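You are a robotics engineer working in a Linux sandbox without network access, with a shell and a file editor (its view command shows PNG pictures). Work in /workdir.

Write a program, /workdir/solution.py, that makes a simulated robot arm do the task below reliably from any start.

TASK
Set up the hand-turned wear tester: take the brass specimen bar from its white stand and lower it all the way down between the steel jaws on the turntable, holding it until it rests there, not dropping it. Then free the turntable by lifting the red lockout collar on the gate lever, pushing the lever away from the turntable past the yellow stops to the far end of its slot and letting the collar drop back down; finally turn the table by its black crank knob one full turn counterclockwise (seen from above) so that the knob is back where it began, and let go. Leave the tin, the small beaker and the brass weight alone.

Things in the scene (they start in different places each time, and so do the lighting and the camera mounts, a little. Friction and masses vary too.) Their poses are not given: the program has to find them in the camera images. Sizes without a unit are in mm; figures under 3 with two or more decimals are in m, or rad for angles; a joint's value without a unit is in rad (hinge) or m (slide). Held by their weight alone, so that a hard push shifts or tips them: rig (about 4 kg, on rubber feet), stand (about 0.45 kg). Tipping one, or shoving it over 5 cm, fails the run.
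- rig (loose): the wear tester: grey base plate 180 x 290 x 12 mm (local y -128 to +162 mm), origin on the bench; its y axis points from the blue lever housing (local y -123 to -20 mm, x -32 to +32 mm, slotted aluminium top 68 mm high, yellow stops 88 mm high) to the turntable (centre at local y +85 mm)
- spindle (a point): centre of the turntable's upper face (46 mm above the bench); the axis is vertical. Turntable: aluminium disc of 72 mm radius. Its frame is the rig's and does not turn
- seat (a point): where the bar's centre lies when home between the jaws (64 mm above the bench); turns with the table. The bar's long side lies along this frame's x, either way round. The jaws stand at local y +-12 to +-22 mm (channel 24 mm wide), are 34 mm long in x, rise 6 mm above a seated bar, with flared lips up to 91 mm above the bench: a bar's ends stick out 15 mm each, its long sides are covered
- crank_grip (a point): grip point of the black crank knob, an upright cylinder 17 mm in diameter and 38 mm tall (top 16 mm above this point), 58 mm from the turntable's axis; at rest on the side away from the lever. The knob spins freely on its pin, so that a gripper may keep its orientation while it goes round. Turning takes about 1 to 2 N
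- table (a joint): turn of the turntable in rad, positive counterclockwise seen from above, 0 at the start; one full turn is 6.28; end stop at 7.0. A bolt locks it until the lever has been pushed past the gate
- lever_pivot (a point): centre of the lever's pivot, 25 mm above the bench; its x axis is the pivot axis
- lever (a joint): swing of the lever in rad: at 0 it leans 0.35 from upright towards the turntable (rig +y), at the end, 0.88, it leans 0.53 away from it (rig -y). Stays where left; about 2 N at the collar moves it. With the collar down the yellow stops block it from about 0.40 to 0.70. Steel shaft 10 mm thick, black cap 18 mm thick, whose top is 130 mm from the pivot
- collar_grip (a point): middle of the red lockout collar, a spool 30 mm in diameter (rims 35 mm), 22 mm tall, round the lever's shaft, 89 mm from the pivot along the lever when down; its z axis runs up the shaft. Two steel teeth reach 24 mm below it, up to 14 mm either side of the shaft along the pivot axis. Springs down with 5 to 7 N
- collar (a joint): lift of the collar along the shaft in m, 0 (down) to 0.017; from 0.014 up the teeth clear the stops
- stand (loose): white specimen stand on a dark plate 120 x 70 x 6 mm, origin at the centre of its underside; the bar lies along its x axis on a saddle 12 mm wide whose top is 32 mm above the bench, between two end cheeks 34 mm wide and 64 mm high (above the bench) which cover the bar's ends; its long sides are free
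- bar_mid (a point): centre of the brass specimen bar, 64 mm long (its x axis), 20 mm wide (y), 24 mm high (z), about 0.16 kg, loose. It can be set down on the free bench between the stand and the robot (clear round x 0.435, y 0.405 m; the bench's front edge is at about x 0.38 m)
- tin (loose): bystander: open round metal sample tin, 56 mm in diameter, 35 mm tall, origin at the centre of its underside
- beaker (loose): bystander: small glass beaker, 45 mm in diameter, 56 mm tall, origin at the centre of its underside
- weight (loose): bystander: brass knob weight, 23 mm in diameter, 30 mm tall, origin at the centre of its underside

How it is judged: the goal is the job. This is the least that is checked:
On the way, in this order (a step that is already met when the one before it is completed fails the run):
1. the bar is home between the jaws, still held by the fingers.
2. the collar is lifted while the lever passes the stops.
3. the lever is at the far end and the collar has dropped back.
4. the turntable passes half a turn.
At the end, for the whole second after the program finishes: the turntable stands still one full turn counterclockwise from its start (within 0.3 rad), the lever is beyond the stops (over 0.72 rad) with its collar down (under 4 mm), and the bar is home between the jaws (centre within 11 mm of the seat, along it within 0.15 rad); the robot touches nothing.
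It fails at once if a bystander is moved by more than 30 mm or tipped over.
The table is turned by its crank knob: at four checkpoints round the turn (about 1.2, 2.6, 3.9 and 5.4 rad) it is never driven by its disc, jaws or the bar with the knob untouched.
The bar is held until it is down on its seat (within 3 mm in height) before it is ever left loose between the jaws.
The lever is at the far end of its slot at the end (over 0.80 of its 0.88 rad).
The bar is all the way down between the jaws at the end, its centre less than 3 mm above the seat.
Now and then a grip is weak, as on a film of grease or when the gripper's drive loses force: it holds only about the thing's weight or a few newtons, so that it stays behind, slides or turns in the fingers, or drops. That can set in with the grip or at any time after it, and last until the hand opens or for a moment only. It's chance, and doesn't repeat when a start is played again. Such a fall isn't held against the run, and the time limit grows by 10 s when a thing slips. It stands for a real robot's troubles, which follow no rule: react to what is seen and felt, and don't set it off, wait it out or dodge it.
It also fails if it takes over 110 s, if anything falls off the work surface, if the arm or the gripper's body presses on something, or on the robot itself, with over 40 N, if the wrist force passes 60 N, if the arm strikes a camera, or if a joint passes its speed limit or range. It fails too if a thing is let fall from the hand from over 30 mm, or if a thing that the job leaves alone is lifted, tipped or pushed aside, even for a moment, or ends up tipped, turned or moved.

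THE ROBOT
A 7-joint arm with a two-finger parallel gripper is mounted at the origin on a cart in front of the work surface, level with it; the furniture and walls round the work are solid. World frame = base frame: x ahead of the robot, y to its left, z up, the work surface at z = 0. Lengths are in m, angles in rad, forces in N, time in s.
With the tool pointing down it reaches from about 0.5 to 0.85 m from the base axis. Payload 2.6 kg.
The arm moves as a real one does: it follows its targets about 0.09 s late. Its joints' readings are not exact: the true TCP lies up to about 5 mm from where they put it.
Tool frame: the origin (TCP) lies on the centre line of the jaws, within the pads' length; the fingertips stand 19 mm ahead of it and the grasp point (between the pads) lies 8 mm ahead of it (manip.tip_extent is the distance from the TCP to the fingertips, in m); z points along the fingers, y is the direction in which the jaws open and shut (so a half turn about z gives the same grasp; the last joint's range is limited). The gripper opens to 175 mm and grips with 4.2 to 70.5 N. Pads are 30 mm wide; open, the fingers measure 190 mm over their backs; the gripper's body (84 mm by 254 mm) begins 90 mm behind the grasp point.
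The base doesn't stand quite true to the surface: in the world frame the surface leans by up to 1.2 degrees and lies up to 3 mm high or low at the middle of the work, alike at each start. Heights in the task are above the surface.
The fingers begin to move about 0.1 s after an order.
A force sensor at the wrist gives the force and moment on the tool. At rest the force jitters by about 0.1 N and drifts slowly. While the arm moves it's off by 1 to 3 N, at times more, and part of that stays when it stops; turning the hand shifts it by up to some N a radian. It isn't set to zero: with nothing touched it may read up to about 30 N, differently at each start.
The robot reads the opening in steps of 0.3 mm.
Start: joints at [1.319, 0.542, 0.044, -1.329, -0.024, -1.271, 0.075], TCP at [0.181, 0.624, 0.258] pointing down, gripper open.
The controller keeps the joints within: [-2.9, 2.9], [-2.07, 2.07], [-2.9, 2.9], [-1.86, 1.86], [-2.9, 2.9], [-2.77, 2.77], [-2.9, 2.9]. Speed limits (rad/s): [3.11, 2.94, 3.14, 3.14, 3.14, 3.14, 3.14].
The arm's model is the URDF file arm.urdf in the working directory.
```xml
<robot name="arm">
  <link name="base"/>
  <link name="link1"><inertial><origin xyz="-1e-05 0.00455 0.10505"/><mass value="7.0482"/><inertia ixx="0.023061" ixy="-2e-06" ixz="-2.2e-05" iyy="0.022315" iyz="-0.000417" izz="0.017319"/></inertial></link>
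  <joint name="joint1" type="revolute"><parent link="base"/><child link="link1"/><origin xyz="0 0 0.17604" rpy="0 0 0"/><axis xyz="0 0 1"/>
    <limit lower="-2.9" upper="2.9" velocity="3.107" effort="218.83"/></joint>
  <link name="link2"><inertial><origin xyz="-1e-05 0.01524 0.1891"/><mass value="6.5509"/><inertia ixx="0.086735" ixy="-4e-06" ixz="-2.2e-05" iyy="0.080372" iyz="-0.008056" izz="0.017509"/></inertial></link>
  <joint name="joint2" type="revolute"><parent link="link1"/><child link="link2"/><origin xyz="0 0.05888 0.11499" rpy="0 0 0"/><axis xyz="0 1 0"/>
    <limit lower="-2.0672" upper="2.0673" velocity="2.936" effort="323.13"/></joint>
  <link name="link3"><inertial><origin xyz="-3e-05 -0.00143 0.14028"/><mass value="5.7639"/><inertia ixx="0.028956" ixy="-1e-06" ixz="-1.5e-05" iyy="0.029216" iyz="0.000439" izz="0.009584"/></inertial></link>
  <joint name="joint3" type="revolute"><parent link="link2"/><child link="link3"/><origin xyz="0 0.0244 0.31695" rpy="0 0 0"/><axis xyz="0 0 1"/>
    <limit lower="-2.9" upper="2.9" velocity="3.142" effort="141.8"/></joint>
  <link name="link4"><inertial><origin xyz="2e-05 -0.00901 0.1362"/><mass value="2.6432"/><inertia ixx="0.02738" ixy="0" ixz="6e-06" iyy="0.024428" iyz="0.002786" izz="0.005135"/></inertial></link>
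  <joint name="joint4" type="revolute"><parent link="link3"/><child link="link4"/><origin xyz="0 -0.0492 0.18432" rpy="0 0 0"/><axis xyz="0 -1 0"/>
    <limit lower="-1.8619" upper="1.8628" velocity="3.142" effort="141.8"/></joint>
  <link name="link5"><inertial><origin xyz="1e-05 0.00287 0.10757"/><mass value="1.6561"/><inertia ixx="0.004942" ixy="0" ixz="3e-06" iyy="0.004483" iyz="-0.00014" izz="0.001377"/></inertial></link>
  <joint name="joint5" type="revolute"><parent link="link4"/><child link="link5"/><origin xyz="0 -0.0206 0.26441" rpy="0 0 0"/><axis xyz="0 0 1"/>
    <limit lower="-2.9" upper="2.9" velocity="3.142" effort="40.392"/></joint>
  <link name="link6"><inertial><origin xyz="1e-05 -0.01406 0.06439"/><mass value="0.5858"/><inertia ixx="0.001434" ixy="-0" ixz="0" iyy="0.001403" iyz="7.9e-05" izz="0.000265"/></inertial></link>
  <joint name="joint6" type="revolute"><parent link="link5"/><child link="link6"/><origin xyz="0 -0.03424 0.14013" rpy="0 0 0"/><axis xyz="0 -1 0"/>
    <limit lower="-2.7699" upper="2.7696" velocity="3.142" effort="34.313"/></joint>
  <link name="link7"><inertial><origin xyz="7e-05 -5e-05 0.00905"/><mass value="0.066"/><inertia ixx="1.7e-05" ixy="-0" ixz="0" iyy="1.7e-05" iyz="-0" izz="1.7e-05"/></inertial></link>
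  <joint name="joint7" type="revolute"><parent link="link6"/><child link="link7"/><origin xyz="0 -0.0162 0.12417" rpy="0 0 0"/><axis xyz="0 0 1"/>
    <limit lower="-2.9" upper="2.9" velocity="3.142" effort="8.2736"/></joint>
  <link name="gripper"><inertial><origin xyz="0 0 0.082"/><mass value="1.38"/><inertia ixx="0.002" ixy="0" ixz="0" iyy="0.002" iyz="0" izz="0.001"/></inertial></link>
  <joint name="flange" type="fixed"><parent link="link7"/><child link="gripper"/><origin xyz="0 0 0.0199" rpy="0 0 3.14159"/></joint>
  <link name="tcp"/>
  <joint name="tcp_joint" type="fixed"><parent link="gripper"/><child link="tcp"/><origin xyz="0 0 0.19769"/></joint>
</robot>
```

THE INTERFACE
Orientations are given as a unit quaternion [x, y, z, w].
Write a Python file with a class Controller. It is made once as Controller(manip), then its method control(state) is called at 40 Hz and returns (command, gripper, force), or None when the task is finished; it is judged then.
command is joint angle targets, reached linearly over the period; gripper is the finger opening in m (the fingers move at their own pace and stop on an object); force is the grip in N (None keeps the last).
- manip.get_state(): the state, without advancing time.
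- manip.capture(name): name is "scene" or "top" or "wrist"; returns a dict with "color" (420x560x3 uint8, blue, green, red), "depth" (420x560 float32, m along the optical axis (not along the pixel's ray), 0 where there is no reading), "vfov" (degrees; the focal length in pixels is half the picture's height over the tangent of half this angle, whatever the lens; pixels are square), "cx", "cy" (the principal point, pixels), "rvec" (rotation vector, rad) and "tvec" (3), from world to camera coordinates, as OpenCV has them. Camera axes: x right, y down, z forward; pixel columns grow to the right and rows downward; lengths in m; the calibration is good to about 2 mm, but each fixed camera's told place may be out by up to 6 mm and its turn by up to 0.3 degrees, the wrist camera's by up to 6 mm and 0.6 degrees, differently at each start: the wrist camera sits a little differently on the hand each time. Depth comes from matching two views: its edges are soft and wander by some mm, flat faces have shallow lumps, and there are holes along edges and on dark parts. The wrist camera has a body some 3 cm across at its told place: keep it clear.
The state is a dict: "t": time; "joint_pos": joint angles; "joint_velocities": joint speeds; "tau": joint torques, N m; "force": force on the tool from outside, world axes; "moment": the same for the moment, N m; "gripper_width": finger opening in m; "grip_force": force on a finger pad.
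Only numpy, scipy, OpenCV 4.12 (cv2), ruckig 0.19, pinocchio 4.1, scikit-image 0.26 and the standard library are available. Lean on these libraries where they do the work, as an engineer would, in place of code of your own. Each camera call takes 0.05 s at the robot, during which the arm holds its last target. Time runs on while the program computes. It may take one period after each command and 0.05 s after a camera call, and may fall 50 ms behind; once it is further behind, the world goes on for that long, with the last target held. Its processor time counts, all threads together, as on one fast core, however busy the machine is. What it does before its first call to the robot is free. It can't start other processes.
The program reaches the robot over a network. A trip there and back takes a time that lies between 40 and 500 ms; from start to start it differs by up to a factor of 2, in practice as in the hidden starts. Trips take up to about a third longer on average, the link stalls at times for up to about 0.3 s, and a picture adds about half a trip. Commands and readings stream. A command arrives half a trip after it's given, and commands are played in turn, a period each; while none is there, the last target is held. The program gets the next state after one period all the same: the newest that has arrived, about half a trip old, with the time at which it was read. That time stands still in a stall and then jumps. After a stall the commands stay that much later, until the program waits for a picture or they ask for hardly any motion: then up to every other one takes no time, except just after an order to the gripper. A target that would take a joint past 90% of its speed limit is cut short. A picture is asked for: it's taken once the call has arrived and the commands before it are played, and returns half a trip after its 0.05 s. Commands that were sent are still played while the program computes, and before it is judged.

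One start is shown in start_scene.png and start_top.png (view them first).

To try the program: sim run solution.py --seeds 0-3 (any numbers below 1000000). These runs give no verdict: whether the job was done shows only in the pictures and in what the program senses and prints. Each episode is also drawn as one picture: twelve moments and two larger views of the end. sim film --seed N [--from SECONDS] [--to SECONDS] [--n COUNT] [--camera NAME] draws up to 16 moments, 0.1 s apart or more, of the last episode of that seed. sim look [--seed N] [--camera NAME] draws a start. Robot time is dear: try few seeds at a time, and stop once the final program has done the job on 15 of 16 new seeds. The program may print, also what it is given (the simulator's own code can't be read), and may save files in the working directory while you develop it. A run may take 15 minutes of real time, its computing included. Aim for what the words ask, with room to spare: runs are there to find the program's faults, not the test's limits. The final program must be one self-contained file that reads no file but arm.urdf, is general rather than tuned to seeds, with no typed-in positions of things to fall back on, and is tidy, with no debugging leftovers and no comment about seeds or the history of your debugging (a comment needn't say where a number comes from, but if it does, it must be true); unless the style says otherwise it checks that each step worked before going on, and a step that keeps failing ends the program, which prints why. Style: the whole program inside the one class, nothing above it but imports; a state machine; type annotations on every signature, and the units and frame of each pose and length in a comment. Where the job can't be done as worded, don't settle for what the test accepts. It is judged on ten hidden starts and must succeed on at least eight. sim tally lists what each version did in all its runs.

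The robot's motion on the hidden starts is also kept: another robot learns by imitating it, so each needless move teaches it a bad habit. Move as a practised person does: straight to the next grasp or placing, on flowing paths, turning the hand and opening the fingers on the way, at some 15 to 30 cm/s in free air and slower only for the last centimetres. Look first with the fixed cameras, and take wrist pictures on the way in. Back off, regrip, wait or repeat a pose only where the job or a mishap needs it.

View /workdir/start_scene.png

View /workdir/start_top.png

```bash
cd /workdir; ls -la; sim --help; sim run --help; sim look --help; sim film --help; nproc; python -V
```

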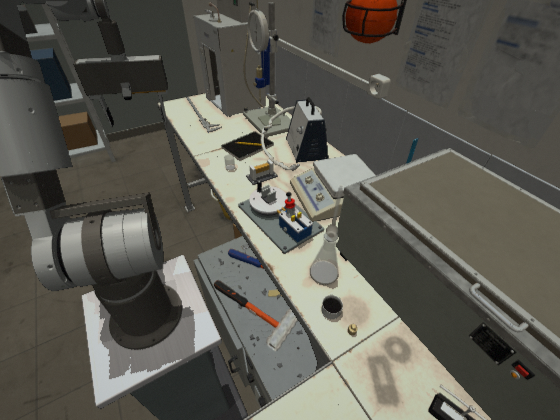

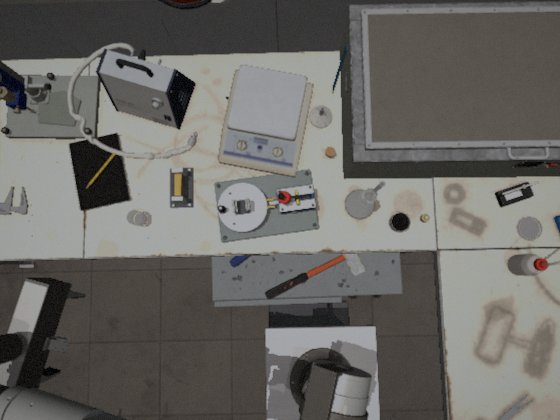

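```text
total 708
drwxr-xr-x  3 agent agent   4096 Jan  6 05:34 .
drwxr-xr-x 23 root  root    4096 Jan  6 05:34 ..
-rw-r--r--  1 agent agent   3486 Jan  1  1970 arm.urdf
drwxr-xr-x  2 agent agent   4096 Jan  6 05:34 pics
-rw-r--r--  1 agent agent 348546 Jan  1  1970 start_scene.png
-rw-r--r--  1 agent agent 355849 Jan  1  1970 start_top.png
usage: sim [-h] {run,look,film,tally} ...

positional arguments:
  {run,look,film,tally}

options:
  -h, --help            show this help message and exit
usage: sim run [-h] [--seeds SEEDS] [--film] program

positional arguments:
  program

options:
  -h, --help     show this help message and exit
  --seeds SEEDS
  --film
usage: sim look [-h] [--seed SEED] [--camera CAMERA]

options:
  -h, --help       show this help message and exit
  --seed SEED
  --camera CAMERA
usage: sim film [-h] [--seed SEED] [--from START] [--to STOP] [--n N]
                [--camera CAMERA]

options:
  -h, --help       show this help message and exit
  --seed SEED
  --from START
  --to STOP
  --n N
  --camera CAMERA
4
Python 3.13.15
```

```bash
cd /workdir; mkdir -p d; cat > cap.py <<'E'
import numpy as np, pickle, time, os
class Controller:
    def __init__(s, manip):
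        s.m=manip; s.n=0
        print([a for a in dir(manip) if not a.startswith('_')], manip.tip_extent)
    def control(s, st):
        if s.n==0:
            print(st)
            o={}
            for c in ['top','scene','wrist']:
                o[c]=s.m.capture(c); print(c, s.m.get_state()['t'], {k:v for k,v in o[c].items() if k not in('color','depth')})
            o['st']=st
            pickle.dump(o,open('d/cap_%d.pkl'%time.time_ns(),'wb'))
        s.n+=1
        if s.n>3: return None
        print(st['t'])
        return st['joint_pos'],0.175,None
E
sim run cap.py --seeds 0-5; ls d pics
```

```text
seed 0: ran (2.45 s)
  peaks (forces smoothed over 0.04 s; joint_speed as a share of its limit): {'wrist_N': 0.02, 'joint_speed': 0.0}
  printed:
    ['PlanningError', 'capture', 'get_state', 'tip_extent'] 0.019
    {'t': 0.0, 'joint_pos': array([ 1.31879631,  0.5422049 ,  0.04460366, -1.32978564, -0.02381546,
           -1.2708022 ,  0.07502795]), 'joint_velocities': array([-2.31053573e-03, -1.02549015e-03, -2.24516781e-03,  1.51321834e-04,
            1.34646696e-03,  4.79131301e-03,  1.30844298e-05]), 'tau': array([-5.35906960e-01, -5.73648014e+01, -2.39288795e+00,  1.68997387e+01,
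           -9.75534253e-01, -5.75587611e-02,  4.23966298e-02]), 'force': array([  4.45390222,   8.6492234 , -14.49311482]), 'moment': array([ 0.22343183, -0.27249432, -0.09591299]), 'grip_force': 0.0, 'gripper_width': 0.17519800000000002}
    top 0.225 {'vfov': 47.77099029538081, 'cx': 280.1116642474883, 'cy': 208.10367746717452, 'rvec': array([ 2.15545266, -2.14962384,  0.14494485]), 'tvec': array([0.11692078, 0.51513871, 1.33807163])}
    scene 0.5667 {'vfov': 70.2052432720618, 'cx': 280.3938095873612, 'cy': 210.72664178436844, 'rvec': array([ 2.23441228, -0.64711936,  0.23948847]), 'tvec': array([-0.35952421,  0.29749597,  0.82549098])}
    wrist 0.8917 {'vfov': 65.94374798442442, 'cx': 277.8816315381527, 'cy': 212.96582050572655, 'rvec': array([-2.86299022,  0.4055598 ,  0.05261328]), 'tvec': array([0.01371882, 0.59807669, 0.60320075])}
    0.0
    0.9167
    0.925
seed 1: ran (2.52 s)
  peaks (forces smoothed over 0.04 s; joint_speed as a share of its limit): {'wrist_N': 0.02, 'joint_speed': 0.0}
  printed:
    ['PlanningError', 'capture', 'get_state', 'tip_extent'] 0.019
    {'t': 0.0, 'joint_pos': array([ 1.31881413,  0.54222124,  0.0445788 , -1.32980338, -0.02381042,
           -1.27075505,  0.07499272]), 'joint_velocities': array([-0.00195617, -0.00012553,  0.00237822,  0.00224773,  0.00165066,
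            0.00295188,  0.00070735]), 'tau': array([-5.29708233e-01, -5.73186770e+01, -2.37071426e+00,  1.69546446e+01,
           -9.34447210e-01, -3.98437542e-02,  4.16744455e-02]), 'force': array([ 1.31255225, -8.18222724, -3.73553695]), 'moment': array([-0.09163005,  0.0188158 , -0.09019366]), 'grip_force': 0.0, 'gripper_width': 0.17519800000000002}
    top 0.2333 {'vfov': 47.77099029538081, 'cx': 280.1116642474883, 'cy': 208.10367746717452, 'rvec': array([ 2.14670303, -2.18781129,  0.1232745 ]), 'tvec': array([0.10996775, 0.47902548, 1.34640102])}
    scene 0.5917 {'vfov': 70.2052432720618, 'cx': 280.3938095873612, 'cy': 210.72664178436844, 'rvec': array([ 2.23526188, -0.63525932,  0.26683975]), 'tvec': array([-0.38130493,  0.31417953,  0.80202663])}
    wrist 0.9417 {'vfov': 65.94374798442442, 'cx': 277.8816315381527, 'cy': 212.96582050572655, 'rvec': array([-2.86299038,  0.40555975,  0.05261357]), 'tvec': array([0.01371866, 0.59807738, 0.60319829])}
    0.0
    0.9583
    0.9833
seed 2: ran (2.2 s)
  peaks (forces smoothed over 0.04 s; joint_speed as a share of its limit): {'wrist_N': 0.02, 'joint_speed': 0.0}
  printed:
    ['PlanningError', 'capture', 'get_state', 'tip_extent'] 0.019
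    {'t': 0.0, 'joint_pos': array([ 1.31883813,  0.54222185,  0.04459027, -1.3297873 , -0.02382981,
           -1.27074075,  0.07500459]), 'joint_velocities': array([ 1.62340433e-03,  8.41344168e-04,  1.21402745e-03, -1.61535069e-03,
            1.35150617e-03,  1.71539319e-03, -4.17340823e-05]), 'tau': array([-5.36739062e-01, -5.73610139e+01, -2.43965085e+00,  1.68992356e+01,
           -9.62897978e-01, -5.44283627e-02, -7.49421756e-03]), 'force': array([ -0.33221264,  -3.17000621, -12.42074565]), 'moment': array([ 0.09719148,  0.17842892, -0.04947585]), 'grip_force': 0.0, 'gripper_width': 0.17519800000000002}
    top 0.175 {'vfov': 47.77099029538081, 'cx': 280.1116642474883, 'cy': 208.10367746717452, 'rvec': array([ 2.11935489, -2.18340661,  0.13346968]), 'tvec': array([0.12109443, 0.49569476, 1.36567741])}
    scene 0.4417 {'vfov': 70.2052432720618, 'cx': 280.3938095873612, 'cy': 210.72664178436844, 'rvec': array([ 2.25013538, -0.62325005,  0.26476681]), 'tvec': array([-0.37305687,  0.28712458,  0.83076313])}
    wrist 0.6917 {'vfov': 65.94374798442442, 'cx': 277.8816315381527, 'cy': 212.96582050572655, 'rvec': array([-2.86299023,  0.40555943,  0.05261337]), 'tvec': array([0.01372865, 0.59808322, 0.60319182])}
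    0.0
    0.7083
    0.7417
seed 3: ran (2.44 s)
  peaks (forces smoothed over 0.04 s; joint_speed as a share of its limit): {'wrist_N': 0.02, 'joint_speed': 0.0}
  printed:
    ['PlanningError', 'capture', 'get_state', 'tip_extent'] 0.019
    {'t': 0.0, 'joint_pos': array([ 1.31882084,  0.54221864,  0.04457246, -1.32978933, -0.02378643,
           -1.27076444,  0.07501022]), 'joint_velocities': array([ 0.00035847,  0.00131961, -0.00071645, -0.00105113,  0.00017746,
           -0.00036203, -0.00035775]), 'tau': array([-4.89910758e-01, -5.73413172e+01, -2.41556980e+00,  1.68571123e+01,
           -9.64097128e-01, -2.76565947e-02,  5.13008082e-02]), 'force': array([ 4.06322736, -0.05014149,  0.31342807]), 'moment': array([-0.00079567, -0.05680378, -0.03421353]), 'grip_force': 0.0, 'gripper_width': 0.17519800000000002}
    top 0.2333 {'vfov': 47.77099029538081, 'cx': 280.1116642474883, 'cy': 208.10367746717452, 'rvec': array([ 2.14542919, -2.17300601,  0.12104643]), 'tvec': array([0.11197871, 0.49401455, 1.36524264])}
    scene 0.55 {'vfov': 70.2052432720618, 'cx': 280.3938095873612, 'cy': 210.72664178436844, 'rvec': array([ 2.25258496, -0.57306218,  0.26965078]), 'tvec': array([-0.3746228 ,  0.29582665,  0.8246336 ])}
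    wrist 0.8667 {'vfov': 65.94374798442442, 'cx': 277.8816315381527, 'cy': 212.96582050572655, 'rvec': array([-2.86299046,  0.40555941,  0.0526137 ]), 'tvec': array([0.01372247, 0.59807838, 0.60320024])}
    0.0
    0.8917
    0.9083
seed 4: ran (2.52 s)
  peaks (forces smoothed over 0.04 s; joint_speed as a share of its limit): {'wrist_N': 0.02, 'joint_speed': 0.0}
  printed:
    ['PlanningError', 'capture', 'get_state', 'tip_extent'] 0.019
    {'t': 0.0, 'joint_pos': array([ 1.31881834,  0.54222199,  0.04458523, -1.32977503, -0.0238067 ,
           -1.27076566,  0.07497153]), 'joint_velocities': array([-0.00058787, -0.001098  , -0.00135074,  0.00072284,  0.00110687,
            0.00062702, -0.00036404]), 'tau': array([-5.20186514e-01, -5.73983426e+01, -2.43242515e+00,  1.69076942e+01,
           -9.85079697e-01,  6.29349109e-03, -1.86678513e-02]), 'force': array([-10.07412182,  -0.81182855,  -3.06494633]), 'moment': array([ 0.0191686 ,  0.31026869, -0.10593153]), 'grip_force': 0.0, 'gripper_width': 0.17519800000000002}
    top 0.2333 {'vfov': 47.77099029538081, 'cx': 280.1116642474883, 'cy': 208.10367746717452, 'rvec': array([ 2.11854046, -2.18838808,  0.15245793]), 'tvec': array([0.1126857 , 0.51479383, 1.32973178])}
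    scene 0.5917 {'vfov': 70.2052432720618, 'cx': 280.3938095873612, 'cy': 210.72664178436844, 'rvec': array([ 2.27030701, -0.63773208,  0.2612836 ]), 'tvec': array([-0.3774327 ,  0.30029439,  0.82664376])}
    wrist 0.9333 {'vfov': 65.94374798442442, 'cx': 277.8816315381527, 'cy': 212.96582050572655, 'rvec': array([-2.86299044,  0.40555963,  0.05261369]), 'tvec': array([0.01371483, 0.59807585, 0.60319832])}
    0.0
    0.95
    0.9667
seed 5: ran (2.25 s)
  peaks (forces smoothed over 0.04 s; joint_speed as a share of its limit): {'wrist_N': 0.02, 'joint_speed': 0.0}
  printed:
    ['PlanningError', 'capture', 'get_state', 'tip_extent'] 0.019
    {'t': 0.0, 'joint_pos': array([ 1.31882218,  0.54220309,  0.0445806 , -1.32981651, -0.02380332,
           -1.27078805,  0.07496613]), 'joint_velocities': array([-0.00107582, -0.00216997,  0.00049869,  0.00011355,  0.00124562,
           -0.00194392, -0.00176904]), 'tau': array([ -0.50094814, -57.40954547,  -2.3901514 ,  16.83588151,
            -0.99340296,  -0.06588329,   0.06121931]), 'force': array([  2.01617409, -10.18666002,  -1.97844372]), 'moment': array([-0.59746468, -0.19767751,  0.4241351 ]), 'grip_force': 0.0, 'gripper_width': 0.17519800000000002}
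    top 0.2 {'vfov': 47.77099029538081, 'cx': 280.1116642474883, 'cy': 208.10367746717452, 'rvec': array([ 2.1276088 , -2.16994815,  0.15388152]), 'tvec': array([0.11245786, 0.50280905, 1.35977924])}
    scene 0.4667 {'vfov': 70.2052432720618, 'cx': 280.3938095873612, 'cy': 210.72664178436844, 'rvec': array([ 2.21256085, -0.66001607,  0.27261753]), 'tvec': array([-0.37037231,  0.33518107,  0.78975433])}
    wrist 0.725 {'vfov': 65.94374798442442, 'cx': 277.8816315381527, 'cy': 212.96582050572655, 'rvec': array([-2.86299031,  0.40555986,  0.05261382]), 'tvec': array([0.01372968, 0.59808297, 0.60319371])}
    0.0
    0.7417
    0.7583
seed 0 drawn, picture: /workdir/pics/film_6_0.png
seed 1 drawn, picture: /workdir/pics/film_6_1.png
seed 2 drawn, picture: /workdir/pics/film_6_2.png
seed 3 drawn, picture: /workdir/pics/film_6_3.png
seed 4 drawn, picture: /workdir/pics/film_6_4.png
seed 5 drawn, picture: /workdir/pics/film_6_5.png
6 run
d:
cap_1799213694498126943.pkl
cap_1799213694514758868.pkl
cap_1799213694640346735.pkl
cap_1799213694652048492.pkl
cap_1799213699471698824.pkl
cap_1799213699669216828.pkl

pics:
film_6_0.png
film_6_1.png
film_6_2.png
film_6_3.png
film_6_4.png
film_6_5.png
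```

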